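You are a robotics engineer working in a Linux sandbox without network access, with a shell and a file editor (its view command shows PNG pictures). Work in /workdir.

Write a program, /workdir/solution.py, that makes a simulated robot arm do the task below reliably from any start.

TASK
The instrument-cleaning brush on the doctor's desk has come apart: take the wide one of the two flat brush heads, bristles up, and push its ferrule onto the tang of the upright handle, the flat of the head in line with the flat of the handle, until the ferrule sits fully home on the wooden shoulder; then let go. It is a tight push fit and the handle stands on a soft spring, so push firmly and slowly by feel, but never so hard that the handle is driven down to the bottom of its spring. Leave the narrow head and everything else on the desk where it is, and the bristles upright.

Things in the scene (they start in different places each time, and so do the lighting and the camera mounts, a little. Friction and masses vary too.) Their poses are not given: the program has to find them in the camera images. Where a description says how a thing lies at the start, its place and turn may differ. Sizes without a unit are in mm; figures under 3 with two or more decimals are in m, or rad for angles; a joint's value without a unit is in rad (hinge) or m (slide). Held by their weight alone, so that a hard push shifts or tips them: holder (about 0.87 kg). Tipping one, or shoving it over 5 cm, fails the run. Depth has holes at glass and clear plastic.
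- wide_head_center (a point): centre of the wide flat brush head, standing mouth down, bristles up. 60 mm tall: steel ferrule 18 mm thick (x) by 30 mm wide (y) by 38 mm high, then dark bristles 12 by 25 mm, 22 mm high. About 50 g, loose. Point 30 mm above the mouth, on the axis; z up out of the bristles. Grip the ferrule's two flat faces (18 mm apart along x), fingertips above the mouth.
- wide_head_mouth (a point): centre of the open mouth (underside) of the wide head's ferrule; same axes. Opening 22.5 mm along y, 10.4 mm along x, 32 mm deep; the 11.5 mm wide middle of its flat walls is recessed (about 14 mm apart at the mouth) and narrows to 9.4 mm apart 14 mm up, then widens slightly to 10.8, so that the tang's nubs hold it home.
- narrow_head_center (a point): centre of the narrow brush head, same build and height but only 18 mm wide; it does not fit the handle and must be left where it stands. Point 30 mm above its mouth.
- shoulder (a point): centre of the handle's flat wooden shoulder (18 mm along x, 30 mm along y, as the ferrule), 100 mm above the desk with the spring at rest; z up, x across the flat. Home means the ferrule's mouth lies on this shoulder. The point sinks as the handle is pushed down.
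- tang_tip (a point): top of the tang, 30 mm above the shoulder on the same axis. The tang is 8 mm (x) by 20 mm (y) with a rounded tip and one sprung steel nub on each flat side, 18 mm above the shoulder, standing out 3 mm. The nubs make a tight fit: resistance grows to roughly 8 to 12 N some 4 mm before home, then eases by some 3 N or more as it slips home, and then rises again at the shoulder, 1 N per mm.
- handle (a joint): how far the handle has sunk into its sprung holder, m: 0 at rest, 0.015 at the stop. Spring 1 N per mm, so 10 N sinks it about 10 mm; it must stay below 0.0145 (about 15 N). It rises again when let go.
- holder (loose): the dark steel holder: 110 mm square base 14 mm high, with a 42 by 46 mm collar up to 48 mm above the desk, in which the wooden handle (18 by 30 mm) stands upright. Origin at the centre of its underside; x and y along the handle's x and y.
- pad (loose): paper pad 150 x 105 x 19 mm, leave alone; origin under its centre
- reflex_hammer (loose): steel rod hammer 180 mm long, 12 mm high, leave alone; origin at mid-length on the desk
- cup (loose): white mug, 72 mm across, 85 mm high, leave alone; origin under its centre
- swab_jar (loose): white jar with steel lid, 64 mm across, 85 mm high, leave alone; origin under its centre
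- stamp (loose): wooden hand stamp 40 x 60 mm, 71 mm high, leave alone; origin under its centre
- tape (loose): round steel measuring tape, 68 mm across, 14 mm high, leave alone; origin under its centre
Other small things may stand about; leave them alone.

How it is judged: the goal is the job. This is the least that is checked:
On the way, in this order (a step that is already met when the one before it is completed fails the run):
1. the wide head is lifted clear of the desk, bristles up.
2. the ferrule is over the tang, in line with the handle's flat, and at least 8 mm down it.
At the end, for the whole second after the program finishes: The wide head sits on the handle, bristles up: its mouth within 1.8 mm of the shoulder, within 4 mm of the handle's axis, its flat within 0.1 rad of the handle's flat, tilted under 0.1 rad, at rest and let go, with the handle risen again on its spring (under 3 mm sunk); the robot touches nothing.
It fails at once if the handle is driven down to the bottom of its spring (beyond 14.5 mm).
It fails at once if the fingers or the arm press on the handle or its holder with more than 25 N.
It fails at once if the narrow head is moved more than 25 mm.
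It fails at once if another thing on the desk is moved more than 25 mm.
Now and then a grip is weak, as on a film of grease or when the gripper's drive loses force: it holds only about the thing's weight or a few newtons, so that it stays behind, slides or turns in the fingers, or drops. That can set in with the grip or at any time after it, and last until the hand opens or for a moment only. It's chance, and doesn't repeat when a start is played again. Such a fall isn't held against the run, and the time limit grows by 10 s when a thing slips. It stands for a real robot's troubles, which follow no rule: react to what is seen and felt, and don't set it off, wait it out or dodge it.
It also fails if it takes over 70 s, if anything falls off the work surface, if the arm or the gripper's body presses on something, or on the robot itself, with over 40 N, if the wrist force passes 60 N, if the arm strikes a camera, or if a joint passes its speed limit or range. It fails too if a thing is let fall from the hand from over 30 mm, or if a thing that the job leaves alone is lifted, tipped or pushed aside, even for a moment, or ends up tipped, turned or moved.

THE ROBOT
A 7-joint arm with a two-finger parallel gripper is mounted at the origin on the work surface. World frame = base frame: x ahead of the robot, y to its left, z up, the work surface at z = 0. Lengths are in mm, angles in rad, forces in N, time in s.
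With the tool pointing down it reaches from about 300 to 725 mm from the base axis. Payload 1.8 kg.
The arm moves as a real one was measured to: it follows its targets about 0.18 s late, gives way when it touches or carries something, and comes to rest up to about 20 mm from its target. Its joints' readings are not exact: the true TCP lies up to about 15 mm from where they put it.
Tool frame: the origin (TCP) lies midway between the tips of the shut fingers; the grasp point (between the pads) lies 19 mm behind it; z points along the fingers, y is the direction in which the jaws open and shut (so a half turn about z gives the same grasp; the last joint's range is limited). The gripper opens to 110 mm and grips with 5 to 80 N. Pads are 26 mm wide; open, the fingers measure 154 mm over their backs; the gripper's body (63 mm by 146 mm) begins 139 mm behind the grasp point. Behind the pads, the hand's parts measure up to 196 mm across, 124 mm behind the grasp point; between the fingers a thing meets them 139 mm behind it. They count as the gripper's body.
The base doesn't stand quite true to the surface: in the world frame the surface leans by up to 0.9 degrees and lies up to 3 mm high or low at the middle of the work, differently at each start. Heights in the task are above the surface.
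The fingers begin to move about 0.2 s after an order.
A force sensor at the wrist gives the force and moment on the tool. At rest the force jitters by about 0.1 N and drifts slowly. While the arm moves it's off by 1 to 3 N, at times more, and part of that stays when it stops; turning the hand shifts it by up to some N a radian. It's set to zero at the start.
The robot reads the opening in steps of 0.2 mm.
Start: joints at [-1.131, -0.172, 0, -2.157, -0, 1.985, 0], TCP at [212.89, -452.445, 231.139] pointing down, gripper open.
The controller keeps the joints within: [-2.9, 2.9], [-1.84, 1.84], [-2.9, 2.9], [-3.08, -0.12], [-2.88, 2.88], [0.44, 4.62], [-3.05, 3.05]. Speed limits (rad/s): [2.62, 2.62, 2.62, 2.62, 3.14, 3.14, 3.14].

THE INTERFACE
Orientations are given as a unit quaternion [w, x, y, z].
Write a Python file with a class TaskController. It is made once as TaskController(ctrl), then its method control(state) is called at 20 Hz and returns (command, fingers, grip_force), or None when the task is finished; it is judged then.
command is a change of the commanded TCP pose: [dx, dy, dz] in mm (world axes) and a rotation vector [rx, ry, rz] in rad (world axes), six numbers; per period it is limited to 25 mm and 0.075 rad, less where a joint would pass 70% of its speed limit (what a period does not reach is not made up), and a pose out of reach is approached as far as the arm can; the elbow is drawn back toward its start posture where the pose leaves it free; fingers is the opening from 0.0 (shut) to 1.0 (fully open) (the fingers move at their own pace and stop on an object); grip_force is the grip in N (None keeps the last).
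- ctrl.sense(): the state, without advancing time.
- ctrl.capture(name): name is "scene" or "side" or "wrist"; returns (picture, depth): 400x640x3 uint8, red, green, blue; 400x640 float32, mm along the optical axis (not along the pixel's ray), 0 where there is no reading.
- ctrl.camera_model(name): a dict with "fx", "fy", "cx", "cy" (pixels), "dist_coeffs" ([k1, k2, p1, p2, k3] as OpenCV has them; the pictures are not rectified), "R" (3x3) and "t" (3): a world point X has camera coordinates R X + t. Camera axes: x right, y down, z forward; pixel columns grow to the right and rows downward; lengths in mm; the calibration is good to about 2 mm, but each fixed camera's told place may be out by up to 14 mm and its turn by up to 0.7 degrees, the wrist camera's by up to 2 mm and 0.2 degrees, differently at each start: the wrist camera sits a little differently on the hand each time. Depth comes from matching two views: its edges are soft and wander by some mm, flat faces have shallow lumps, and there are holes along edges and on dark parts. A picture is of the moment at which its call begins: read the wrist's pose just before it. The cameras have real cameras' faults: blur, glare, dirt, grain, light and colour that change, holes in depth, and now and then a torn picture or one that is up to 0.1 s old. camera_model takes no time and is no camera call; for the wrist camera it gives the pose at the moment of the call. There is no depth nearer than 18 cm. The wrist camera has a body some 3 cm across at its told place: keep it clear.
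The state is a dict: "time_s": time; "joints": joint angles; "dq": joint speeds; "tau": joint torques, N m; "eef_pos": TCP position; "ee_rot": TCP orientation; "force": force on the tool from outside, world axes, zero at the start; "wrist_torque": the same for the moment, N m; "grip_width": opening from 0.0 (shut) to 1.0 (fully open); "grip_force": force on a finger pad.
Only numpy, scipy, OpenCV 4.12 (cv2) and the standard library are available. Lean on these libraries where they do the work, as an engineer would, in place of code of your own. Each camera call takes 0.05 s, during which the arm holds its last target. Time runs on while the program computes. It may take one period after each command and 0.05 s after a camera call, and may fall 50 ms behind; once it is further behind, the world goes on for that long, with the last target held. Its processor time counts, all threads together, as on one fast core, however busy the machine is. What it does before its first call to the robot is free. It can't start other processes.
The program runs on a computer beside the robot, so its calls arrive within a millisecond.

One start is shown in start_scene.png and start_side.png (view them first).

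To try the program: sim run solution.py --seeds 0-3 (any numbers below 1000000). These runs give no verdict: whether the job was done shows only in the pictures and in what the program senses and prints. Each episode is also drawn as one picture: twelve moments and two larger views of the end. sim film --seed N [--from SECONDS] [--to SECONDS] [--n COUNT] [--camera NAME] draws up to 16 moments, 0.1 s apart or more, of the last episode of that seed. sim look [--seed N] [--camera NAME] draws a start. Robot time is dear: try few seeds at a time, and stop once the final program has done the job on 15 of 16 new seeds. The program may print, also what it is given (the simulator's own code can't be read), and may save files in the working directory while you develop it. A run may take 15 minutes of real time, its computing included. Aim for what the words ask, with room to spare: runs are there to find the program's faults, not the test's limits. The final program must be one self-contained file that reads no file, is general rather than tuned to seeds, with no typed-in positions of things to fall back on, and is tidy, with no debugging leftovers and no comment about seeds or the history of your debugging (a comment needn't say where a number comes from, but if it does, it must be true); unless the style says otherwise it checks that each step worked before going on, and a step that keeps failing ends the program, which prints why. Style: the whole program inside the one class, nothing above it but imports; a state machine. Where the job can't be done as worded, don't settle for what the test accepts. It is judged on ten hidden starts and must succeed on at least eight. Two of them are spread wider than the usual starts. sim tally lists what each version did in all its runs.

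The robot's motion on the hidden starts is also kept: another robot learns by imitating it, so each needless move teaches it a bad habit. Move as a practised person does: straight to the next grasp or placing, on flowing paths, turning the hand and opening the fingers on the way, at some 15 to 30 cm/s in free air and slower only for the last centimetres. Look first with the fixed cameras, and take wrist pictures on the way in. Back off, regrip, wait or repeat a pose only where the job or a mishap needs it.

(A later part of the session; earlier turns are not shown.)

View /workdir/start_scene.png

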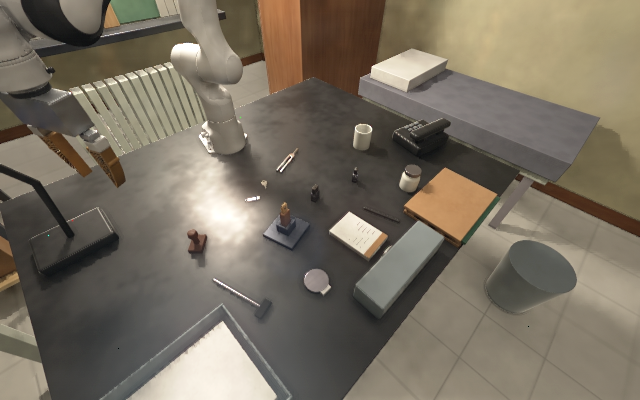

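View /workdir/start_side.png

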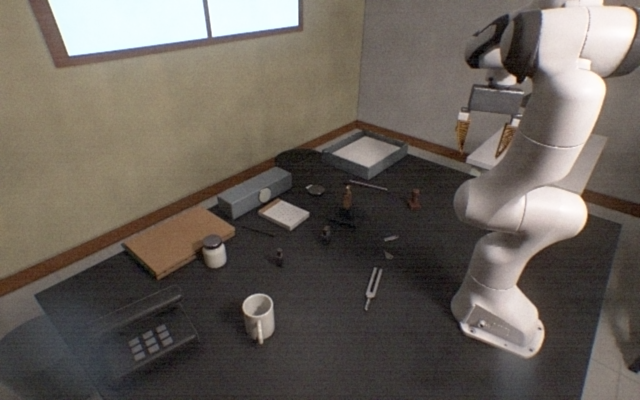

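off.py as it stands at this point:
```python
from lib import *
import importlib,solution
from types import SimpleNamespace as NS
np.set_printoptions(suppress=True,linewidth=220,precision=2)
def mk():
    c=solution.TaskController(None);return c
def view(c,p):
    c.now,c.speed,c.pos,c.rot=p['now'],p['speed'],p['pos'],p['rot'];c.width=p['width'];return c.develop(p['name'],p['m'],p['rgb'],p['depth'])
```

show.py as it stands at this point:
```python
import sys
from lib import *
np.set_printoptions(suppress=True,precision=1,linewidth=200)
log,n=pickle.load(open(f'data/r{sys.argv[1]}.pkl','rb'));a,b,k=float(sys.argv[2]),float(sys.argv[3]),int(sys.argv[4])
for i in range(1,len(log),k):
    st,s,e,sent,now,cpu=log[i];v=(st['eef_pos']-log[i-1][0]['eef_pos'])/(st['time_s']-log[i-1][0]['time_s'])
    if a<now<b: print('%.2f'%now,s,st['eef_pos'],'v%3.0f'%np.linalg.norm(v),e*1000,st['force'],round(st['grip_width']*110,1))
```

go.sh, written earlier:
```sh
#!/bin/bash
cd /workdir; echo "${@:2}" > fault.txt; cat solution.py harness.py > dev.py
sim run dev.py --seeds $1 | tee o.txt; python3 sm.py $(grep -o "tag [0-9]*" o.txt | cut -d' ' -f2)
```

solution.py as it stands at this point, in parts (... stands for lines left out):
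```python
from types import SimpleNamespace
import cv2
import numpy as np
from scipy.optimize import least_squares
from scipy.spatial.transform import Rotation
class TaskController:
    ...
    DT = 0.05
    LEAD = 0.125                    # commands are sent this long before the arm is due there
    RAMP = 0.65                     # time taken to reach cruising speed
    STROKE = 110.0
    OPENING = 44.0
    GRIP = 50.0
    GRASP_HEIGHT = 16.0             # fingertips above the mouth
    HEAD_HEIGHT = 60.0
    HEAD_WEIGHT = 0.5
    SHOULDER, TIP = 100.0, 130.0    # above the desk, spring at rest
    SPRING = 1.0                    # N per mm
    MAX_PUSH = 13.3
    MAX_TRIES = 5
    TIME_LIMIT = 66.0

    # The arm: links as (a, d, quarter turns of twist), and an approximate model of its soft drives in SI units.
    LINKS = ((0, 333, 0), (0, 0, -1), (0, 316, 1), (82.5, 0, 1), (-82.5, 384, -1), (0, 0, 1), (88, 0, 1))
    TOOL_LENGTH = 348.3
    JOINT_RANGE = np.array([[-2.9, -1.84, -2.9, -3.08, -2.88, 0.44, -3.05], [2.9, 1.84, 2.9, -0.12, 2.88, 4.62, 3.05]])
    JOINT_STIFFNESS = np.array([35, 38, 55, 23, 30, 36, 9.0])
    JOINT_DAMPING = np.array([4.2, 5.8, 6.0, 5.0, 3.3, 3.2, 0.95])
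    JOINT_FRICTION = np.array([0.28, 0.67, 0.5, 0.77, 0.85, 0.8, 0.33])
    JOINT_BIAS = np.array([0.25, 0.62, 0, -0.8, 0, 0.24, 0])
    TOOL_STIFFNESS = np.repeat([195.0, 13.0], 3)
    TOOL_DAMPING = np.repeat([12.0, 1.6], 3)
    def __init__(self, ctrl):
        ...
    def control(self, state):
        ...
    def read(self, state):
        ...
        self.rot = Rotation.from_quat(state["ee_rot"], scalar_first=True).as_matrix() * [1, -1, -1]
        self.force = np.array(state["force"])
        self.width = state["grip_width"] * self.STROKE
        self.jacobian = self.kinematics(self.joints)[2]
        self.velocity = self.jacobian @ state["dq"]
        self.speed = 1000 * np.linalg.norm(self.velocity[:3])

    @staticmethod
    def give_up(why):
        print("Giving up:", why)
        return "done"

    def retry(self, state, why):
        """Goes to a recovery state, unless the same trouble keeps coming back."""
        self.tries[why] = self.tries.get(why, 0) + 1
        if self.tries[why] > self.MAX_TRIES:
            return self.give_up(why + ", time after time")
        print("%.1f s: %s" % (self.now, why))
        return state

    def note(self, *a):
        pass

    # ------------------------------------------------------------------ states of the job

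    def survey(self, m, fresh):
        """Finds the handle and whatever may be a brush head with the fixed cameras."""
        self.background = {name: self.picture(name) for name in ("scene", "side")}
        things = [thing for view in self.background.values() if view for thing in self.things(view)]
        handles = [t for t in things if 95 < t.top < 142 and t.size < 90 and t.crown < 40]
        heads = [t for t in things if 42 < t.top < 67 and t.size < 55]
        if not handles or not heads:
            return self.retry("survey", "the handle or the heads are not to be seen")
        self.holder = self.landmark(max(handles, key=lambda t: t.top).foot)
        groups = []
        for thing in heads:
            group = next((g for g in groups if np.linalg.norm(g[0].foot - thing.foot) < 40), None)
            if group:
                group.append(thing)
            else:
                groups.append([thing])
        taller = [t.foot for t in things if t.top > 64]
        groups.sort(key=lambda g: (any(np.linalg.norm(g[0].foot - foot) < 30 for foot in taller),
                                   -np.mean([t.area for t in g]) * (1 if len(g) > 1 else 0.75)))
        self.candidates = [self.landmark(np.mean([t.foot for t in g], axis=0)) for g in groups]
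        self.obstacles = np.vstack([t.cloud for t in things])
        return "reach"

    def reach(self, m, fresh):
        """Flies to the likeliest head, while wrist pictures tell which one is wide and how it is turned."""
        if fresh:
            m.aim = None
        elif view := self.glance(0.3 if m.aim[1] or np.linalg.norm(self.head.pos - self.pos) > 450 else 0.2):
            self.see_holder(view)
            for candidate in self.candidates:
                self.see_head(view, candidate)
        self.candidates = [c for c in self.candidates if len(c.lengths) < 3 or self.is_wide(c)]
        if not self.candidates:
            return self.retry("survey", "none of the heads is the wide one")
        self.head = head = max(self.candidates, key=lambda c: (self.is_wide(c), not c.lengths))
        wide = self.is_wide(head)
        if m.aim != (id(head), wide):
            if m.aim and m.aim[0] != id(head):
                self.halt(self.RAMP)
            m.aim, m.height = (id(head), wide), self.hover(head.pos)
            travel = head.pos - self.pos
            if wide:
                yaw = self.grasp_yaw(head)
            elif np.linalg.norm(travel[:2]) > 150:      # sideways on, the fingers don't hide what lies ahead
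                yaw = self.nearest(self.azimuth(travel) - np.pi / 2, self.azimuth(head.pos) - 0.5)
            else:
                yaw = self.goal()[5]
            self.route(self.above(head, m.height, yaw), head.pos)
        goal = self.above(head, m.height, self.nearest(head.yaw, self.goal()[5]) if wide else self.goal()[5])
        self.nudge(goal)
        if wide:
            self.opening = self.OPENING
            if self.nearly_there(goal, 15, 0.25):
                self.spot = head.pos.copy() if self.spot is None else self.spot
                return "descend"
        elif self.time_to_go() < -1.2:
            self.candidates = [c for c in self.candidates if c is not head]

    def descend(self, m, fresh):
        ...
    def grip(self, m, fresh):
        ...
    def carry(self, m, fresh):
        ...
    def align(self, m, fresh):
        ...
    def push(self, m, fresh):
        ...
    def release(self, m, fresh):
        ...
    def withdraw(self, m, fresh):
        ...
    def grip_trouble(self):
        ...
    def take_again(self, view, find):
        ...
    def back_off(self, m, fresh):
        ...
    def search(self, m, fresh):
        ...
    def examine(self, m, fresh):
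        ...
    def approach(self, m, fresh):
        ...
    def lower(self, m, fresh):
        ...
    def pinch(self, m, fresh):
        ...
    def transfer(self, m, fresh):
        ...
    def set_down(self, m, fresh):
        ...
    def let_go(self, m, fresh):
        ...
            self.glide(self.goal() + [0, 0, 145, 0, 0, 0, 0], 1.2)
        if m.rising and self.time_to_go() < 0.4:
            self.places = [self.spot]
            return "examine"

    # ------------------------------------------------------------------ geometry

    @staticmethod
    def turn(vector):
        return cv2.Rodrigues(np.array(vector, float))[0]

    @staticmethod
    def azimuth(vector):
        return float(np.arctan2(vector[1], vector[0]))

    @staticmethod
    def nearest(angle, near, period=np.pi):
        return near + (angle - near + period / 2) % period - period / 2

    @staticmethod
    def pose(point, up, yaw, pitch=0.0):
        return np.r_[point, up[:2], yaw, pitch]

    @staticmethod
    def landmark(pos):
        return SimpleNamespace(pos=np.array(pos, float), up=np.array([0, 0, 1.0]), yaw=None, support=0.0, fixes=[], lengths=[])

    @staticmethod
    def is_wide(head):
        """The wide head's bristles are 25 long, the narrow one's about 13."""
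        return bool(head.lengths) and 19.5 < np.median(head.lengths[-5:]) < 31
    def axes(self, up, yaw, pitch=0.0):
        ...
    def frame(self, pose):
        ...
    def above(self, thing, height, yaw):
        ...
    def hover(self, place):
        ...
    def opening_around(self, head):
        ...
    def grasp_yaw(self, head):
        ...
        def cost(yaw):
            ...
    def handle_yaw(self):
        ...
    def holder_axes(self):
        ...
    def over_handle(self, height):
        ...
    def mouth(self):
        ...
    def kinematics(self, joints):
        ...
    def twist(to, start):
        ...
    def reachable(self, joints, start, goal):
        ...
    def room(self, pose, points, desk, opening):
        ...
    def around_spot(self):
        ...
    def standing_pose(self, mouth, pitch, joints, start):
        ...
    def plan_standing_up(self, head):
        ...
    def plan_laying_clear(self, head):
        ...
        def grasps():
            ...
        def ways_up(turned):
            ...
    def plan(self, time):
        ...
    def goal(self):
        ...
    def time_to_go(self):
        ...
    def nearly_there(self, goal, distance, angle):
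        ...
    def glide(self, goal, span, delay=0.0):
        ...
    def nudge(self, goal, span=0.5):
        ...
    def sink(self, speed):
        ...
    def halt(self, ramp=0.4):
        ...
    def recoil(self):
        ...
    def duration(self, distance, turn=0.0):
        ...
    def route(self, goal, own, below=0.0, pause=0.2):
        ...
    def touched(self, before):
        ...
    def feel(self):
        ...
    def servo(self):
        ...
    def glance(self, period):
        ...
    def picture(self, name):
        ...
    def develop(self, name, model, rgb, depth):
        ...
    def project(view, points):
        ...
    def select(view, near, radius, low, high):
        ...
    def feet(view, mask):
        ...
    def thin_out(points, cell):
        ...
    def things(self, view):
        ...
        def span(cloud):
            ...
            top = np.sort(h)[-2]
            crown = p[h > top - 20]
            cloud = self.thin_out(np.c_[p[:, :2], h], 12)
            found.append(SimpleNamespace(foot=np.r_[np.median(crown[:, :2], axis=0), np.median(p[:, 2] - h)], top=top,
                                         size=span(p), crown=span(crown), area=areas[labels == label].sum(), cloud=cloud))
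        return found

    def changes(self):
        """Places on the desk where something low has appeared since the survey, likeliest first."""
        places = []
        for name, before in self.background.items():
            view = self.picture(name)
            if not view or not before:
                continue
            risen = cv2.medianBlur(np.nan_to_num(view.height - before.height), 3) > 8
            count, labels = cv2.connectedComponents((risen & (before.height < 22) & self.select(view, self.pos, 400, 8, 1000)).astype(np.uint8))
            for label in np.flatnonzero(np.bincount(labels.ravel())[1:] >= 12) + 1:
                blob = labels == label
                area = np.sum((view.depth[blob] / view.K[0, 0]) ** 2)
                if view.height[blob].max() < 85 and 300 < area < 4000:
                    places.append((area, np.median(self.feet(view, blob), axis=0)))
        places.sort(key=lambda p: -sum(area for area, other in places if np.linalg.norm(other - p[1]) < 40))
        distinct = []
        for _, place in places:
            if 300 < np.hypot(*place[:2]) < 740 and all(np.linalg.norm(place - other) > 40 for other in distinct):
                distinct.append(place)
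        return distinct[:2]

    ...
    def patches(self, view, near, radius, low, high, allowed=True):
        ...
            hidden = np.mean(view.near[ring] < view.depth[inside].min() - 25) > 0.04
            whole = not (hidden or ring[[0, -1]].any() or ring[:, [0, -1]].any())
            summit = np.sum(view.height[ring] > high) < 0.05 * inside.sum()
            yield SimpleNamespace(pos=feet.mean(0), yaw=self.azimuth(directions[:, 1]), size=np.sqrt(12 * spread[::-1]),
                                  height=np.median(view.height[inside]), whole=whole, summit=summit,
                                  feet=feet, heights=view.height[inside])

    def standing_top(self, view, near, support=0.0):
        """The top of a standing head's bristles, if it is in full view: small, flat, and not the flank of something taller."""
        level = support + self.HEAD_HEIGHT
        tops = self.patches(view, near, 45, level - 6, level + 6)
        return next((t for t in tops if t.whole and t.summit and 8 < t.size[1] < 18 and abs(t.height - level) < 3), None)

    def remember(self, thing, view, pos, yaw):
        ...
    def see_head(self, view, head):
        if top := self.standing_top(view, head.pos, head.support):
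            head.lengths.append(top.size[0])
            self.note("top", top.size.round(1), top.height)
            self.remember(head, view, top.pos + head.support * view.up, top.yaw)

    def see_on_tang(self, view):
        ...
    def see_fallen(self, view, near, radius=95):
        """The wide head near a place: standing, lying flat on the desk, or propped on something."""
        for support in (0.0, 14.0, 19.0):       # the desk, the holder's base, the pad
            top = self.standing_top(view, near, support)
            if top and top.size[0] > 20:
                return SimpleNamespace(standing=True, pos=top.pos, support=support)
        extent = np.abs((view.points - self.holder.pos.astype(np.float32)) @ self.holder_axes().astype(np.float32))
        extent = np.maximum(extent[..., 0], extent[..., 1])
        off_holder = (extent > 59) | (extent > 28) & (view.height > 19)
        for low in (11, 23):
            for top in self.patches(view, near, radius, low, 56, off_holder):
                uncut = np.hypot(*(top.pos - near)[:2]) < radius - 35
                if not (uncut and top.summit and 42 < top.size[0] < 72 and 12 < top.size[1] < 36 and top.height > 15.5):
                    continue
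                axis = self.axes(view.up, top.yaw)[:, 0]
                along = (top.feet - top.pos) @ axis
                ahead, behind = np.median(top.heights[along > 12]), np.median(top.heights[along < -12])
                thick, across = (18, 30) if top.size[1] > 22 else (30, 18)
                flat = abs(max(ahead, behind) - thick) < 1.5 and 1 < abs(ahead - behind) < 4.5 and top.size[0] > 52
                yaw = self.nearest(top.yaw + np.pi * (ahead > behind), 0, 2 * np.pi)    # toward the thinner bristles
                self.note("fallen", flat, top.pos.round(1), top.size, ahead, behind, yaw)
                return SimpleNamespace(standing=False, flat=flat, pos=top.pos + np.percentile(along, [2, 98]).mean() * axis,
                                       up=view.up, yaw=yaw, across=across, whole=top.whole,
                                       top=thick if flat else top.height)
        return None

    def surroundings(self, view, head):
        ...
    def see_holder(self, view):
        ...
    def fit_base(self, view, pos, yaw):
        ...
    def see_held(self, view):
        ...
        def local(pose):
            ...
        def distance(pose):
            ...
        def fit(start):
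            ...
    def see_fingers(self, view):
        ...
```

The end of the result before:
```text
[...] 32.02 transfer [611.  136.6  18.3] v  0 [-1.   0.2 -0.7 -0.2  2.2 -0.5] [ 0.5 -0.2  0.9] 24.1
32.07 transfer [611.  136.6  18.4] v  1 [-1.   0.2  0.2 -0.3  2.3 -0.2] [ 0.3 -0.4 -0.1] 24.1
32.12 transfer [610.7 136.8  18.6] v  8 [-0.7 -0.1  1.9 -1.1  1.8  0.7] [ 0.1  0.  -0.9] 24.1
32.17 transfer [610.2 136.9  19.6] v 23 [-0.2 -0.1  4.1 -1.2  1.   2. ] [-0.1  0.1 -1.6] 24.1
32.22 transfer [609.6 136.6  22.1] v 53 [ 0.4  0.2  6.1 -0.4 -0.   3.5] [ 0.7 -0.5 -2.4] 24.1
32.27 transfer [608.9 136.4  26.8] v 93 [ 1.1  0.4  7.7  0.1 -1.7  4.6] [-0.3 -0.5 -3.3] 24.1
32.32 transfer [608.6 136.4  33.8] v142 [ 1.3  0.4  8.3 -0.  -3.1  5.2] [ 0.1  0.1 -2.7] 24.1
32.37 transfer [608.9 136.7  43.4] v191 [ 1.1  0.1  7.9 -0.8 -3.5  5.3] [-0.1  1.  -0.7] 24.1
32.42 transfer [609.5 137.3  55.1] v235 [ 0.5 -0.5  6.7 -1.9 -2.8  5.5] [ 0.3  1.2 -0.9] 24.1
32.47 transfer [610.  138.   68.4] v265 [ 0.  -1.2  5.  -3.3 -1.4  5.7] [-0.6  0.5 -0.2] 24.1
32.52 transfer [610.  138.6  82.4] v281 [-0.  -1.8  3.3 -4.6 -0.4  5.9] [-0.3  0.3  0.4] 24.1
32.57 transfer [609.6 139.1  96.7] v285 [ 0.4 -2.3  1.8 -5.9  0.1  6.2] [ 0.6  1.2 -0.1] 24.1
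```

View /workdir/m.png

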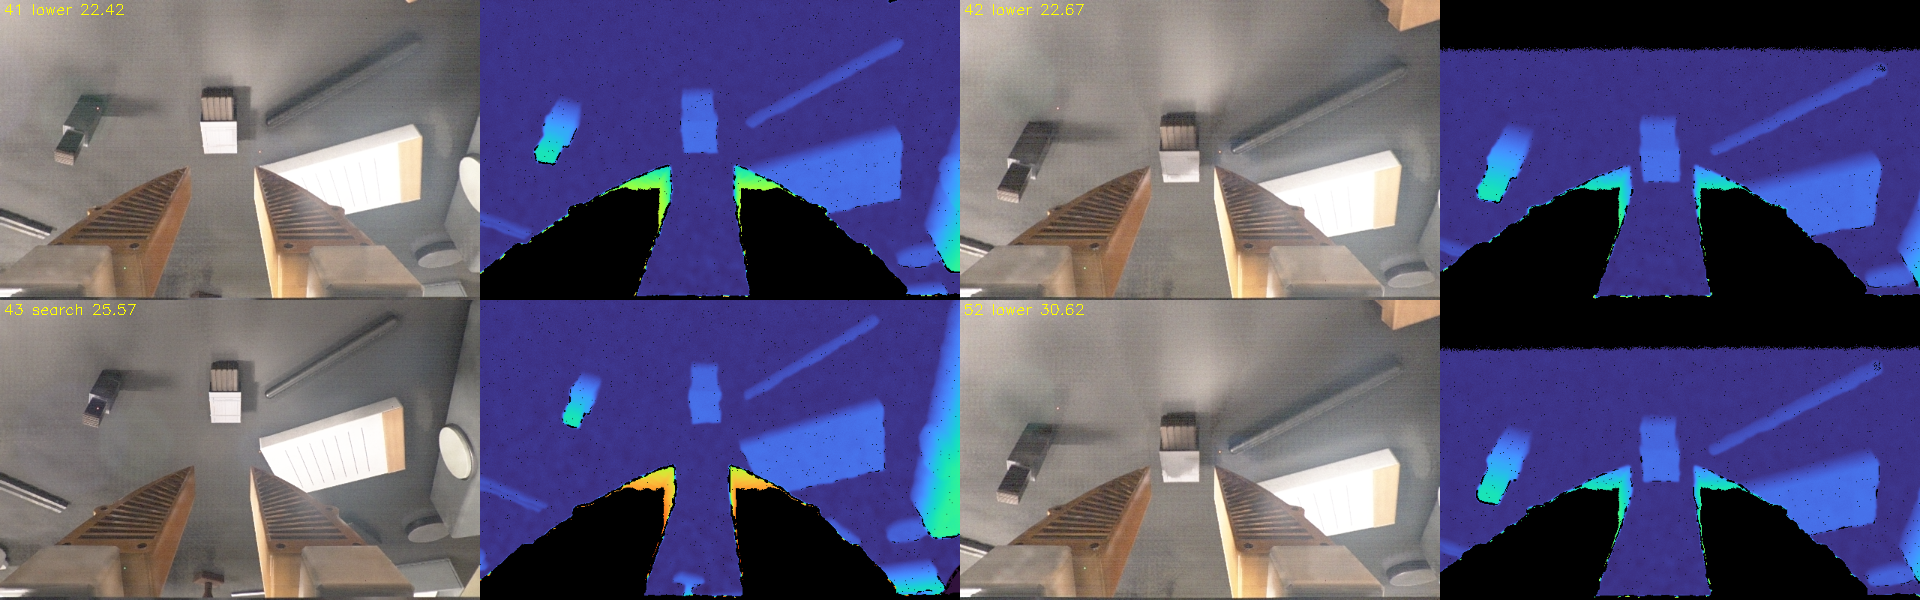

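```bash
cd /workdir && cat > v8.py <<'E'
from off import *
import glob,sys,re
for f in sorted(glob.glob('data/r*.pkl')):
    tag=re.findall(r'r(\d+)\.pkl',f)
    if not tag: continue
    tag=tag[0]
    try:
        P=[pickle.load(open(f'data/p{tag}/{i}.pkl','rb')) for i in range(2)]
    except Exception as e: continue
    c=mk();out=[]
    for p in P:
        p.setdefault('width',110);v=view(c,p)
        for t in c.things(v):
            if 64<t.top and t.crown<90: out.append('%s(%.0f,%.0f) t%.0f s%.0f c%.0f'%(p['name'][:2],*t.foot[:2],t.top,t.size,t.crown))
    print(tag,' | '.join(out))
E
python3 v8.py
```

```text
1183 sc(375,468) t80 s69 c71 | sc(418,-353) t72 s39 c26 | sc(573,568) t106 s132 c88 | sc(571,-112) t128 s46 c18 | sc(666,328) t90 s53 c51 | si(384,456) t80 s80 c72 | si(575,-110) t114 s47 c34 | si(659,336) t87 s158 c48
1484 sc(430,453) t78 s71 c72 | sc(453,-349) t71 s38 c28 | sc(490,-16) t123 s44 c21 | sc(585,562) t101 s135 c86 | sc(655,318) t90 s50 c49 | si(428,452) t80 s90 c79 | si(571,574) t105 s131 c87 | si(502,-11) t121 s50 c18 | si(650,330) t90 s162 c49
2393 sc(406,433) t79 s69 c70 | sc(420,-379) t70 s28 c24 | sc(607,-137) t124 s46 c16 | sc(658,310) t87 s54 c47 | si(395,433) t81 s76 c72 | si(412,-377) t67 s38 c36 | si(608,-146) t107 s52 c49 | si(648,321) t89 s168 c47 | si(670,-220) t74 s41 c30
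2420 sc(412,-284) t121 s52 c18 | sc(409,440) t78 s75 c77 | sc(471,-423) t71 s34 c27 | sc(692,308) t88 s52 c49 | si(391,455) t82 s81 c74 | si(407,-282) t117 s62 c46 | si(461,-422) t67 s66 c54 | si(574,573) t105 s133 c88 | si(677,333) t86 s144 c55
2584 sc(403,-411) t72 s38 c25 | sc(400,450) t79 s79 c77 | sc(466,-271) t126 s44 c16 | sc(654,346) t89 s55 c51 | si(396,461) t79 s74 c66 | si(399,-368) t66 s39 c41 | si(463,-231) t95 s50 c23 | si(634,380) t85 s167 c51
3064 sc(379,-376) t69 s24 c22 | sc(419,475) t80 s63 c63 | sc(587,549) t102 s133 c89 | sc(676,-147) t125 s46 c16 | sc(684,321) t89 s48 c48 | si(368,-371) t64 s35 c34 | si(409,481) t83 s74 c67 | si(669,335) t88 s152 c52 | si(675,-151) t118 s53 c20
3238 sc(412,460) t78 s71 c73 | sc(438,-351) t69 s36 c24 | sc(611,529) t102 s130 c88 | sc(660,-202) t124 s45 c14 | sc(686,282) t88 s53 c49 | si(380,455) t82 s83 c71 | si(397,-363) t67 s29 c25 | si(633,-201) t102 s41 c19 | si(654,292) t91 s165 c43
3668 sc(364,413) t79 s69 c70 | sc(389,-360) t69 s28 c25 | sc(485,-119) t124 s45 c14 | sc(666,355) t87 s55 c44 | si(365,414) t83 s89 c73 | si(383,-373) t69 s47 c48 | si(489,-131) t117 s64 c33 | si(664,364) t89 s160 c47
4157 sc(366,-352) t70 s28 c23 | sc(416,375) t78 s68 c68 | sc(506,-197) t127 s42 c20 | sc(594,535) t102 s134 c88 | sc(681,319) t88 s56 c54 | si(395,393) t79 s80 c71 | si(493,-180) t116 s74 c26 | si(649,350) t87 s161 c52
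4640 sc(424,-316) t69 s33 c23 | sc(453,452) t80 s78 c81 | sc(480,-163) t128 s50 c16 | sc(586,558) t101 s137 c85 | sc(652,340) t88 s57 c54 | si(470,443) t84 s85 c71 | si(484,-166) t117 s47 c28 | si(583,566) t104 s127 c80 | si(652,345) t87 s164 c50
5291 sc(440,388) t78 s69 c69 | sc(428,-368) t71 s43 c23 | sc(586,553) t103 s133 c90 | sc(619,-118) t123 s48 c16 | sc(662,349) t88 s56 c55 | si(453,401) t81 s85 c78 | si(581,571) t101 s122 c77 | si(633,-111) t116 s49 c32 | si(666,371) t88 s144 c50
5605 sc(407,413) t76 s69 c70 | sc(442,-383) t70 s27 c24 | sc(528,-111) t120 s43 c13 | sc(698,318) t85 s50 c47 | si(391,440) t82 s76 c69 | si(436,-378) t65 s41 c30 | si(573,574) t104 s126 c87 | si(526,-100) t119 s56 c21 | si(684,358) t89 s136 c54
5997 sc(377,-383) t71 s41 c29 | sc(405,441) t81 s71 c70 | sc(477,-45) t122 s44 c14 | sc(687,295) t89 s56 c46 | si(400,452) t79 s72 c68 | si(369,-373) t66 s26 c23 | si(476,-39) t120 s47 c28 | si(676,312) t85 s143 c58
6127 sc(381,470) t84 s75 c74 | sc(386,-343) t74 s43 c23 | sc(582,560) t104 s138 c85 | sc(565,-148) t127 s45 c17 | sc(682,338) t88 s57 c48 | si(370,460) t80 s85 c72 | si(372,-323) t65 s32 c33 | si(549,-139) t117 s44 c22 | si(656,345) t88 s171 c48
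617 sc(356,362) t80 s71 c70 | sc(395,-397) t70 s39 c29 | sc(483,-256) t123 s46 c15 | sc(656,349) t86 s50 c48 | si(368,387) t82 s75 c69 | si(409,-386) t65 s34 c25 | si(505,-244) t113 s53 c38 | si(584,565) t105 s131 c83 | si(664,380) t86 s163 c53
6380 sc(385,434) t82 s72 c70 | sc(381,-296) t69 s27 c23 | sc(654,364) t88 s54 c48 | sc(671,-206) t126 s47 c18 | si(390,431) t82 s80 c71 | si(652,374) t87 s160 c51 | si(684,-210) t96 s48 c35
6459 sc(431,-326) t69 s28 c26 | sc(440,-118) t121 s49 c16 | sc(447,414) t79 s82 c71 | sc(661,335) t84 s52 c45 | si(419,-332) t71 s38 c29 | si(433,-120) t114 s61 c41 | si(444,431) t81 s80 c71 | si(654,357) t88 s164 c54
7239 sc(397,461) t82 s69 c68 | sc(462,-355) t71 s37 c25 | sc(529,-215) t127 s50 c13 | sc(593,557) t104 s134 c70 | sc(693,344) t88 s48 c45 | si(389,469) t81 s88 c74 | si(568,580) t103 s129 c84 | si(525,-202) t117 s67 c33 | si(671,363) t86 s142 c50
8050 sc(356,-389) t69 s30 c28 | sc(409,366) t80 s82 c71 | sc(531,-236) t126 s51 c16 | sc(598,543) t102 s133 c84 | sc(683,356) t88 s72 c49 | si(406,375) t83 s88 c77 | si(581,567) t106 s133 c85 | si(540,-234) t112 s53 c37 | si(675,377) t89 s164 c50
9428 sc(412,-389) t68 s30 c30 | sc(420,422) t79 s71 c74 | sc(584,555) t103 s135 c84 | sc(553,-199) t126 s43 c17 | sc(664,330) t89 s105 c53 | si(414,421) t80 s76 c69 | si(415,-382) t66 s36 c40 | si(557,-201) t120 s58 c16 | si(648,340) t90 s166 c50
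```

```bash
cd /workdir && cat > e21.py <<'E'
exec(open('ed.py').read())
a=s.index('        handles = [t for t in things');b=s.index('        self.obstacles = np.vstack([t.cloud')
s=s[:a]+'''        handles = [t for t in things if 95 < t.top < 142 and t.crown < 55]
        taller = self.grouped(t for t in things if 64 < t.top < 95 and t.crown < 90 and np.hypot(*t.foot[:2]) < 790)
        heads = self.grouped(t for t in things if 42 < t.top <= 64 and t.size < 55)
        heads = [h for h in heads if all(np.linalg.norm(h.foot - t.foot) > 30 for t in taller)]
        if not handles or not heads + taller:
            return self.retry("survey", "the handle or the heads are not to be seen")
        self.holder = self.landmark(max(handles, key=lambda t: t.top).foot)
        heads.sort(key=lambda t: -t.area)
        taller.sort(key=lambda t: np.linalg.norm(t.foot - (heads + taller)[0].foot))
        # Seen from afar, a head may merge with a taller neighbour; so those are looked at too, last of all.
        self.candidates = [self.landmark(t.foot) for t in heads] + [self.landmark(t.foot, 120) for t in taller]
'''+s[b:]
R('''        taller.sort(key=lambda t: np.linalg.norm(t.foot - (heads + taller)[0].foot))
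''','''        taller = sorted(taller, key=lambda t: np.linalg.norm(t.foot - (heads + taller)[0].foot))
''')
R('''    def changes(self):''','''    @staticmethod
    def grouped(things):
        """Joins the two cameras' sightings of each thing; the area of one seen only once counts for less."""
        groups = []
        for thing in things:
            if group := next((g for g in groups if np.linalg.norm(g[0].foot - thing.foot) < 45), None):
                group.append(thing)
            else:
                groups.append([thing])
        return [SimpleNamespace(foot=np.mean([t.foot for t in g], axis=0),
                                area=np.mean([t.area for t in g]) * (1 if len(g) > 1 else 0.75)) for g in groups]

    def changes(self):''')
R('''            for candidate in self.candidates:
                self.see_head(view, candidate)
''','''            for candidate in self.candidates:
                if np.linalg.norm((candidate.pos - self.pos)[:2]) < 500:
                    self.see_head(view, candidate)
                if self.is_wide(candidate):
                    break
''')
R('''    def landmark(pos):
        return SimpleNamespace(pos=np.array(pos, float), up=np.array([0, 0, 1.0]), yaw=None, support=0.0, fixes=[], lengths=[])''',
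'''    def landmark(pos, radius=45):
        """A thing known to stand within a radius of a place."""
        return SimpleNamespace(pos=np.array(pos, float), radius=radius, up=np.array([0, 0, 1.0]), yaw=None,
                               support=0.0, fixes=[], lengths=[])''')
R('def standing_top(self, view, near, support=0.0):','def standing_top(self, view, near, radius, support):')
R('''        tops = self.patches(view, near, 45, level - 6, level + 6)
        return next((t for t in tops if t.whole and t.summit and 8 < t.size[1] < 18 and abs(t.height - level) < 3), None)''',
'''        tops = self.patches(view, near, radius, level - 6, level + 6)
        return next((t for t in tops if t.whole and t.summit and 8 < t.size[1] < 18 and t.size[0] < 34
                     and abs(t.height - level) < 3), None)''')
R('''        if top := self.standing_top(view, head.pos, head.support):
            head.lengths''','''        top = self.standing_top(view, head.pos, head.radius, head.support)
        if top and (head.radius <= 45 or top.size[0] > 20):
            head.radius = 45
            head.lengths''')
R('top = self.standing_top(view, near, support)','top = self.standing_top(view, near, 45, support)')
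R('TIME_LIMIT = 66.0','TIME_LIMIT = 78.0               # 70 s, and 10 more after a slip')
W()
E
python3 e21.py; sed -i 's/s.now>66/s.now>77/' harness.py
cat > v10.py <<'E'
from off import *
import glob,sys,re,time
for f in sorted(glob.glob('data/r*.pkl')):
    tag=re.findall(r'r(\d+)\.pkl',f)
    if not tag: continue
    tag=tag[0]
    try: log,P=load(tag)
    except Exception as e: continue
    g=[l for l in log if l[1]=='grip']
    true=g[0][0]['eef_pos'][:2] if g else np.array([669,246])
    for p in P: p.setdefault('width',110)
    c=mk();c.picture=lambda n:view(c,P[n=='side'])
    c.survey(None,True);out=[int(np.linalg.norm(k.pos[:2]-true)) for k in c.candidates];tm=0
    for p in P[2:]:
        if p['state']=='reach' and p['now']<5:
            t=time.process_time();v=view(c,p)
            if v is None: continue
            for k in c.candidates:
                if np.linalg.norm((k.pos-c.pos)[:2])<500: c.see_head(v,k)
            tm=max(tm,time.process_time()-t)
    print(tag,out,[(int(np.linalg.norm(k.pos[:2]-true)),np.round(k.lengths).astype(int).tolist()) for k in c.candidates],'%.3f'%tm)
E
python3 v10.py
```

```text
1183 [29, 137, 179, 369, 547] [(2, [25, 24, 25, 23]), (151, [15, 14, 12, 14, 13, 15]), (179, []), (369, []), (547, [])] 0.027
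1484 [18, 193, 194, 155, 203, 647] [(6, [23, 23]), (214, [14, 12, 14, 12, 12]), (194, []), (155, []), (203, []), (647, [])] 0.026
2393 [18, 255, 251, 368, 366, 470] [(10, [23, 24, 23]), (255, []), (251, []), (368, []), (366, []), (470, [])] 0.025
2420 [12, 238, 148, 235, 690] [(8, [24, 25, 23, 24]), (244, [13, 13, 12, 13, 13, 12]), (148, []), (235, []), (690, [])] 0.026
2584 [34, 152, 240, 354, 380, 550] [(10, [24, 24, 24]), (152, []), (240, []), (354, []), (380, []), (550, [])] 0.030
3064 [14, 217, 79, 330, 685] [(9, [26, 26, 25, 24, 22, 24]), (216, [14, 12, 12, 13, 14, 14]), (9, [26, 26, 25, 24, 22, 24]), (330, []), (685, [])] 0.026
3238 [5, 257, 316, 375, 537] [(10, [25, 24, 24]), (257, []), (316, []), (375, []), (537, [])] 0.025
3668 [13, 182, 180, 313, 598] [(9, [25, 23, 22, 23]), (186, [11, 13, 13, 11, 12, 13]), (180, []), (313, []), (598, [])] 0.026
4157 [265, 14, 345, 403, 389, 360] [(246, [14]), (8, [23, 23, 23, 24, 22, 24]), (345, []), (403, []), (389, []), (360, [])] 0.032
4640 [12, 146, 302, 398, 394] [(7, [26, 25, 24]), (146, []), (302, []), (398, []), (394, [])] 0.027
5291 [16, 176, 151, 181, 632] [(2, [25, 25, 25, 24, 23]), (193, [16, 13, 12, 12, 13, 14, 14]), (151, []), (181, []), (632, [])] 0.025
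5605 [12, 212, 148, 260, 635] [(3, [26, 24, 24, 25]), (221, [14, 14, 13, 12, 12, 13]), (148, []), (260, []), (635, [])] 0.026
5997 [9, 202, 217, 345, 384, 444] [(2, [23, 23, 23]), (191, [14, 15]), (217, []), (345, []), (384, []), (444, [])] 0.027
6127 [28, 180, 299, 434, 434] [(6, [27, 26, 24, 22, 24, 22]), (156, [16, 14]), (299, []), (434, []), (434, [])] 0.026
617 [2, 255, 331, 360, 416, 451] [(1, [23, 23, 23]), (255, []), (331, []), (360, []), (416, []), (451, [])] 0.030
6380 [20, 126, 213, 356, 511] [(9, [25, 25, 24]), (126, []), (213, []), (356, []), (511, [])] 0.027
6459 [6, 201, 170, 186, 586] [(7, [24]), (208, [14, 13, 13, 12, 13]), (170, []), (186, []), (586, [])] 0.026
7239 [23, 148, 277, 307, 523] [(5, [24, 24]), (175, [14, 14, 13, 13, 11]), (277, []), (307, []), (523, [])] 0.025
8050 [5, 241, 374, 423, 446] [(12, [21]), (241, []), (374, []), (423, []), (446, [])] 0.027
9428 [28, 197, 389, 91, 308, 680] [(5, [23, 25, 23]), (204, [13, 14, 12, 14, 13, 13]), (389, []), (5, [23, 25, 23]), (308, []), (680, [])] 0.027
```

```bash
cd /workdir && cat > e22.py <<'E'
exec(open('ed.py').read())
R('42 < t.top <= 64 and t.size < 55)','42 < t.top <= 64 and t.size < 55 and t.area > 280)')
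W()
E
python3 e22.py; cat >> harness.py <<'E'
    def survey(s, m, fresh):
        r = super().survey(m, fresh)
        if 'swap' in FAULT: s.candidates[:2] = s.candidates[1::-1]
        return r
E
./go.sh 26-27 swap; for t in $(grep -o "tag [0-9]*" o.txt | cut -d' ' -f2); do python3 show.py $t 1 5.5 2; done
```

```text
seed 26: ran (13.75 s, 0.1 s of it while the program computed)
  peaks (forces smoothed over 0.04 s; joint_speed as a share of its limit): {'wrist_N': 9.54, 'joint_speed': 0.35}
  printed:
    reach@0.10 descend@2.35 grip@3.55 carry@3.85 align@5.80 push@7.90 release@10.45 withdraw@11.10 The wide head sits home on the handle.
    done@12.35 
    tag 2657 slowest 0.031
seed 27: ran (13.68 s, 0.08 s of it while the program computed)
  peaks (forces smoothed over 0.04 s; joint_speed as a share of its limit): {'wrist_N': 10.65, 'joint_speed': 0.36}
  printed:
    reach@0.10 descend@2.80 grip@4.00 carry@4.35 align@6.20 push@7.65 release@10.35 withdraw@11.05 The wide head sits home on the handle.
    done@12.30 
    tag 3423 slowest 0.033
seed 26 drawn, picture: /workdir/pics/film_35_26.png
seed 27 drawn, picture: /workdir/pics/film_35_27.png
2 run
2657 at130 [-0.4  0.2] 126 [ 0.1 -1.2] entryF [0.4 0.3 0.5] home [-0.1 -0.2 91.8] Fmax 9.9 Fend 9.1 gap 0.6 lat 0.9 relF 9.4 3.9 ['0.279'] [' [ -3.29 -14.08  -0.01] 181 142 435'] ['1.824']
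3423 at130 [2.6 0.2] 126 [-0.3  0.6] entryF [0.4 0.5 0.3] home [-1.4  0.4 90.2] Fmax 10.6 Fend 10.6 gap 0.7 lat 1.3 relF 11.3 3.6 ['0.075'] [' [ -0.53 -14.64  -0.  ] 193 140 426'] ['1.356']
1.15 reach [ 289.6 -294.3  233.1] v273 [-0.4  0.8 -2.9  3.9  4.9 -2.9] [ 0.1  1.1 -0.1] 110.0
1.25 reach [ 301.9 -270.9  232.5] v261 [-0.8  1.7 -2.3  5.8  4.  -1.7] [-0.8 -0.4  0.3] 110.0
1.40 reach [ 312.9 -246.   232.1] v276 [-0.3  0.6 -2.   3.1  1.6 -2.6] [-1.1  2.4 -0.6] 110.0
1.50 reach [ 331.9 -208.8  232.6] v266 [-1.3  0.2 -2.4  5.2  4.1 -2.7] [ 0.3  0.2 -0.7] 110.0
1.60 reach [ 342.3 -186.   232.6] v252 [ 0.1  1.7 -2.5  6.9  2.5 -1.4] [-0.6 -0.3  0.6] 110.0
1.75 reach [ 359.7 -148.1  231.3] v285 [ 0.4  0.2 -1.2  3.2  2.4 -2.2] [0.9 0.5 1. ] 110.0
1.90 reach [ 369.4 -124.5  230.4] v241 [ 3.1  2.5 -0.8 10.2  0.5 -1. ] [-0.   0.8 -0.9] 110.0
2.00 reach [387.1 -91.4 233.2] v256 [ 2.6  4.2 -3.9 12.6  3.6 -0.7] [0.5 1.2 0.7] 110.0
2.15 reach [406.8 -54.9 228.4] v288 [ 1.3  5.2 -4.1 12.1  7.4 -1.9] [-0.   0.5  1.5] 110.0
2.30 reach [419.4 -29.3 219.6] v300 [ 1.6  5.4 -5.1 11.3  7.9 -0.6] [ 0.3 -0.6  1.7] 110.0
2.40 descend [438.4  10.8 196.2] v337 [ 1.5  2.6 -5.5  4.6 10.3 -3.3] [1.  1.9 1.1] 110.0
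2.55 descend [453.   34.3 161.3] v299 [-0.1  1.8 -4.3 21.9  6.  -7.5] [ 0.6  2.7 -0.3] 101.0
2.70 descend [458.8  44.1 134.1] v288 [-1.  -6.1  0.8 -1.8 -0.  -4.1] [2.2 2.4 0.3] 64.7
2.80 descend [459.6  34.7  98.6] v241 [ 0.5  0.5  3.1 -5.  -2.9  3.9] [-0.5 -0.3 -2. ] 44.8
2.95 descend [460.7  26.   76.1] v140 [ 0.8  6.5  1.7  7.  -3.8  0.9] [-0.  -1.4 -0.7] 44.0
3.10 descend [462.2  33.   65.5] v130 [-0.5 -3.1 -1.1  0.7 -0.4 -1.5] [-0.3  0.8 -0.1] 44.0
3.20 descend [462.4  34.4  49.4] v116 [-0.2 -0.9 -1.8  1.8  1.6  0.2] [-0.3  1.  -0.8] 40.6
3.35 descend [462.1  30.6  32.4] v115 [ 0.6  4.1 -0.3  5.5 -0.7  0.4] [-0.4 -0.6  0. ] 33.1
3.50 descend [462.3  34.6  22.8] v102 [ 1.  -1.1  2.5 -3.6 -4.  -2.9] [ 0.6 -0.4 -1.1] 27.6
3.60 grip [462.3  38.2  15.8] v 25 [ 0.9 -2.   2.6 -6.4 -4.8 -5.4] [-0.1  0.7 -1.1] 24.4
3.70 grip [463.   36.1  15.5] v 23 [ 0.2  0.4  1.5 -2.1 -3.1 -2.6] [-0.1  0.1 -0.5] 24.1
3.80 grip [463.3  35.8  15.9] v  6 [-0.1  1.1  1.  -1.7 -2.3  0.4] [ 0.1  0.2 -0.3] 15.7
3.90 carry [463.5  36.5  16.3] v  8 [-0.3  0.7  0.5 -2.2 -1.5  2.3] [-0.2  0.2 -0.5] 15.7
4.00 carry [463.7  36.9  16.6] v  6 [-0.5  0.3  0.5 -1.1 -0.7  0.7] [ 0.1  0.3 -0.7] 15.7
4.15 carry [464.1  36.8  19.9] v 28 [-1.   0.3  3.3 -3.5  0.6  7.3] [ 0.1 -0.3 -1.2] 15.7
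4.25 carry [464.  36.  27.] v 90 [-0.7  1.1  6.9 -3.9 -3.1  7.2] [-0.3 -0.1 -3.1] 15.7
4.40 carry [464.9  35.5  43.9] v196 [-2.4  1.4  4.9 -3.4 -7.5  7. ] [-0.5  0.1 -1.2] 15.7
4.50 carry [470.2  34.6  84.3] v290 [-4.8  1.4  0.  -0.4  0.3  7.8] [ 1.1 -0.6  0.6] 15.7
4.60 carry [470.3  33.2 111.3] v264 [-3.   0.2 -2.   2.   3.1  5.8] [-0.6  0.7  0.2] 15.7
4.75 carry [474.1  23.7 147.4] v252 [ 0.4 -1.8 -5.2  3.8  4.1  2.8] [-1.7  0.5  1.1] 15.7
4.85 carry [483.4  12.3 165.3] v222 [-0.4 -4.7 -7.6  0.4 10.6  1. ] [-1.3  1.5  0.7] 15.7
5.00 carry [493.7  -5.3 175.2] v235 [ 1.  -6.  -8.1  3.7  8.1 -2.7] [-1.6  1.2  1.3] 15.7
5.10 carry [515.  -41.6 178.3] v297 [-0.6 -4.1 -6.9  0.5  6.7  1. ] [ 0.4 -0.   0. ] 15.7
5.20 carry [529.8 -66.6 174.7] v291 [-1.5 -2.3 -3.2 -1.7  4.4  1.7] [ 0.1 -0.2 -1.6] 15.7
5.35 carry [ 550.5 -101.3  171.2] v266 [-1.3 -2.3  0.3 -2.1 -1.4  0.9] [ 0.1 -1.3 -0.8] 15.7
5.45 carry [ 564.6 -122.6  172.3] v255 [-1.5 -4.2 -0.8 -3.1 -0.1  1.5] [-0.2  0.2 -0.2] 15.7
1.15 reach [ 316.8 -311.6  232.5] v275 [-0.   1.3 -2.4  4.   4.1 -1.7] [ 0.7  0.7 -0.2] 110.0
1.25 reach [ 332.8 -290.4  232.2] v259 [ 0.   1.9 -2.   4.7  2.4 -1.5] [-0.3 -0.6  0.4] 110.0
1.40 reach [ 348.9 -269.1  231.8] v272 [-0.2  1.8 -1.7  5.   2.8 -1.7] [-1.6 -0.1  0. ] 110.0
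1.50 reach [ 372.9 -234.6  231. ] v270 [ 0.1  0.3 -0.9  4.2  2.3 -2. ] [ 0.5  0.5 -0.7] 110.0
1.60 reach [ 386.3 -215.   231.3] v233 [ 2.8  2.4 -1.2  8.6  0.6 -1.1] [-0.2  0.9 -1.1] 110.0
1.75 reach [ 411.9 -183.6  233.6] v282 [ 1.3  3.6 -3.5  9.4  5.6 -0.5] [ 0.2 -0.3 -0.1] 110.0
1.90 reach [ 428.1 -161.6  233. ] v264 [ 2.   3.  -1.8  6.7  1.9 -0.3] [0.7 0.7 0.6] 110.0
2.00 reach [ 450.9 -127.9  228.6] v273 [ 2.5  2.1 -1.4  3.5  1.   0. ] [0.5 1.1 0.3] 110.0
2.15 reach [473.8 -95.7 223.5] v263 [ 1.2  2.9 -1.   7.1 -0.9 -5.5] [-0.2 -1.   1.3] 110.0
2.30 reach [486.1 -72.1 218.9] v269 [-2.2  2.2 -0.4  0.6  2.2  1.7] [ 1.5 -0.1  1.6] 110.0
2.40 reach [490.7 -37.  208.2] v239 [-1.2  2.8 -0.2 -3.   1.6 25. ] [ 2.3 -0.6 -0. ] 84.1
2.50 reach [488.4 -13.5 200. ] v259 [-1.6  3.7 -1.2 -3.2 -0.4 55.1] [ 1.9 -1.2 -0.6] 51.3
2.65 reach [480.1  27.1 183. ] v308 [ -2.3  -0.5  -0.3  -7.3   0.9 139.3] [1.7 1.  0.2] 44.3
2.75 reach [470.9  49.6 171. ] v249 [  0.4   0.9   0.4  -6.1  -0.8 259.6] [ 0.8 -0.3  0.5] 44.0
2.90 descend [464.5  69.5 160.6] v235 [ -0.5   4.9  -1.1  -8.1   4.9 401.5] [-1.3  0.5 -0.4] 44.0
3.00 descend [456.1 106.5 144.1] v286 [ -0.5   0.4  -1.7 -13.    9.4 473.9] [0.5 0.2 0.1] 44.0
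3.15 descend [447.7 131.6 124.1] v205 [  1.4  -2.   -3.  -13.7  15.6 530.7] [-0.4  2.3 -0.3] 44.0
3.30 descend [445.2 137.2 108.4] v164 [  0.9   1.   -2.9 -10.   18.  539.4] [-0.5  0.1 -0.6] 44.0
3.40 descend [445.7 140.4  82.3] v178 [ -0.    0.3  -1.3  -9.5  15.4 497.8] [ 0.4  0.8 -1.6] 44.0
3.55 descend [446.1 139.1  57.8] v161 [  0.    0.5   0.7  -7.5   6.1 351.3] [-0.8  0.1 -0.5] 44.0
3.70 descend [446.3 137.3  44.4] v126 [  0.1   3.    1.4  -1.7  -3.3 137. ] [-0.6 -0.6 -1. ] 40.8
3.80 descend [447.8 139.5  29.6] v 93 [  0.7   3.2   2.1   3.1  -7.2 -16.8] [-0.7 -0.9  0.1] 30.4
3.95 descend [451.  148.5  22.5] v 79 [  0.8   0.2   2.1  -0.8  -5.5 -78.2] [-0.7  0.6 -0.8] 24.9
4.05 grip [453.5 152.4  21.5] v 34 [ -0.7  -1.1   0.7  -0.6  -3.1 -88.4] [ 0.3  0.9 -0.1] 24.1
4.15 grip [453.1 153.   20.9] v 11 [ -0.2  -0.8   0.1   1.7  -3.2 -83.3] [-0.3  0.6 -0.2] 23.9
4.25 grip [452.9 153.2  20.4] v  4 [ -0.2  -0.5   0.4   1.8  -2.3 -70.2] [-0.4  0.6  0.5] 15.7
4.35 carry [452.9 153.2  20.3] v  0 [ -0.3  -0.3   0.4   2.   -2.  -64.7] [-0.5  0.5  0.8] 15.7
4.45 carry [452.9 153.2  20.4] v  0 [ -0.4  -0.3   0.4   1.5  -2.1 -62.5] [-0.3  0.6  0.2] 15.7
4.60 carry [453.2 153.2  20.8] v  8 [ -0.9  -0.2   2.3  -1.1  -1.2 -54.6] [-0.6  0.3 -0.7] 15.7
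4.70 carry [453.3 152.7  25.7] v 50 [ -0.7   0.3   5.9  -0.9  -1.2 -48.2] [-0.6 -0.3 -2.1] 15.7
4.80 carry [452.5 152.4  37.1] v141 [ -0.    0.5   8.3   0.6  -8.4 -42.1] [-1.   0.2 -2.7] 15.7
4.95 carry [456.2 152.1  73.4] v266 [ -4.    0.9   2.8  -1.7  -7.4 -54.6] [ 0.3  0.7 -0.4] 15.7
5.05 carry [457.7 151.2 101.9] v279 [ -5.4   0.8  -0.9   0.    1.7 -47.7] [0.9 0.4 0.9] 15.7
5.20 carry [454.4 149.1 127.6] v254 [  0.1  -3.3  -2.4   1.9  -0.5 -59.1] [-1.6  1.6  0.4] 15.7
5.30 carry [457.3 132.9 161.3] v258 [ -1.   -3.4  -5.3  -2.    4.2 -61.4] [0.2 1.5 1. ] 15.7
5.40 carry [462.3 114.6 175.4] v234 [ -2.6  -4.3  -6.5  -5.7   9.6 -56.8] [0.  0.7 1.4] 15.7
```

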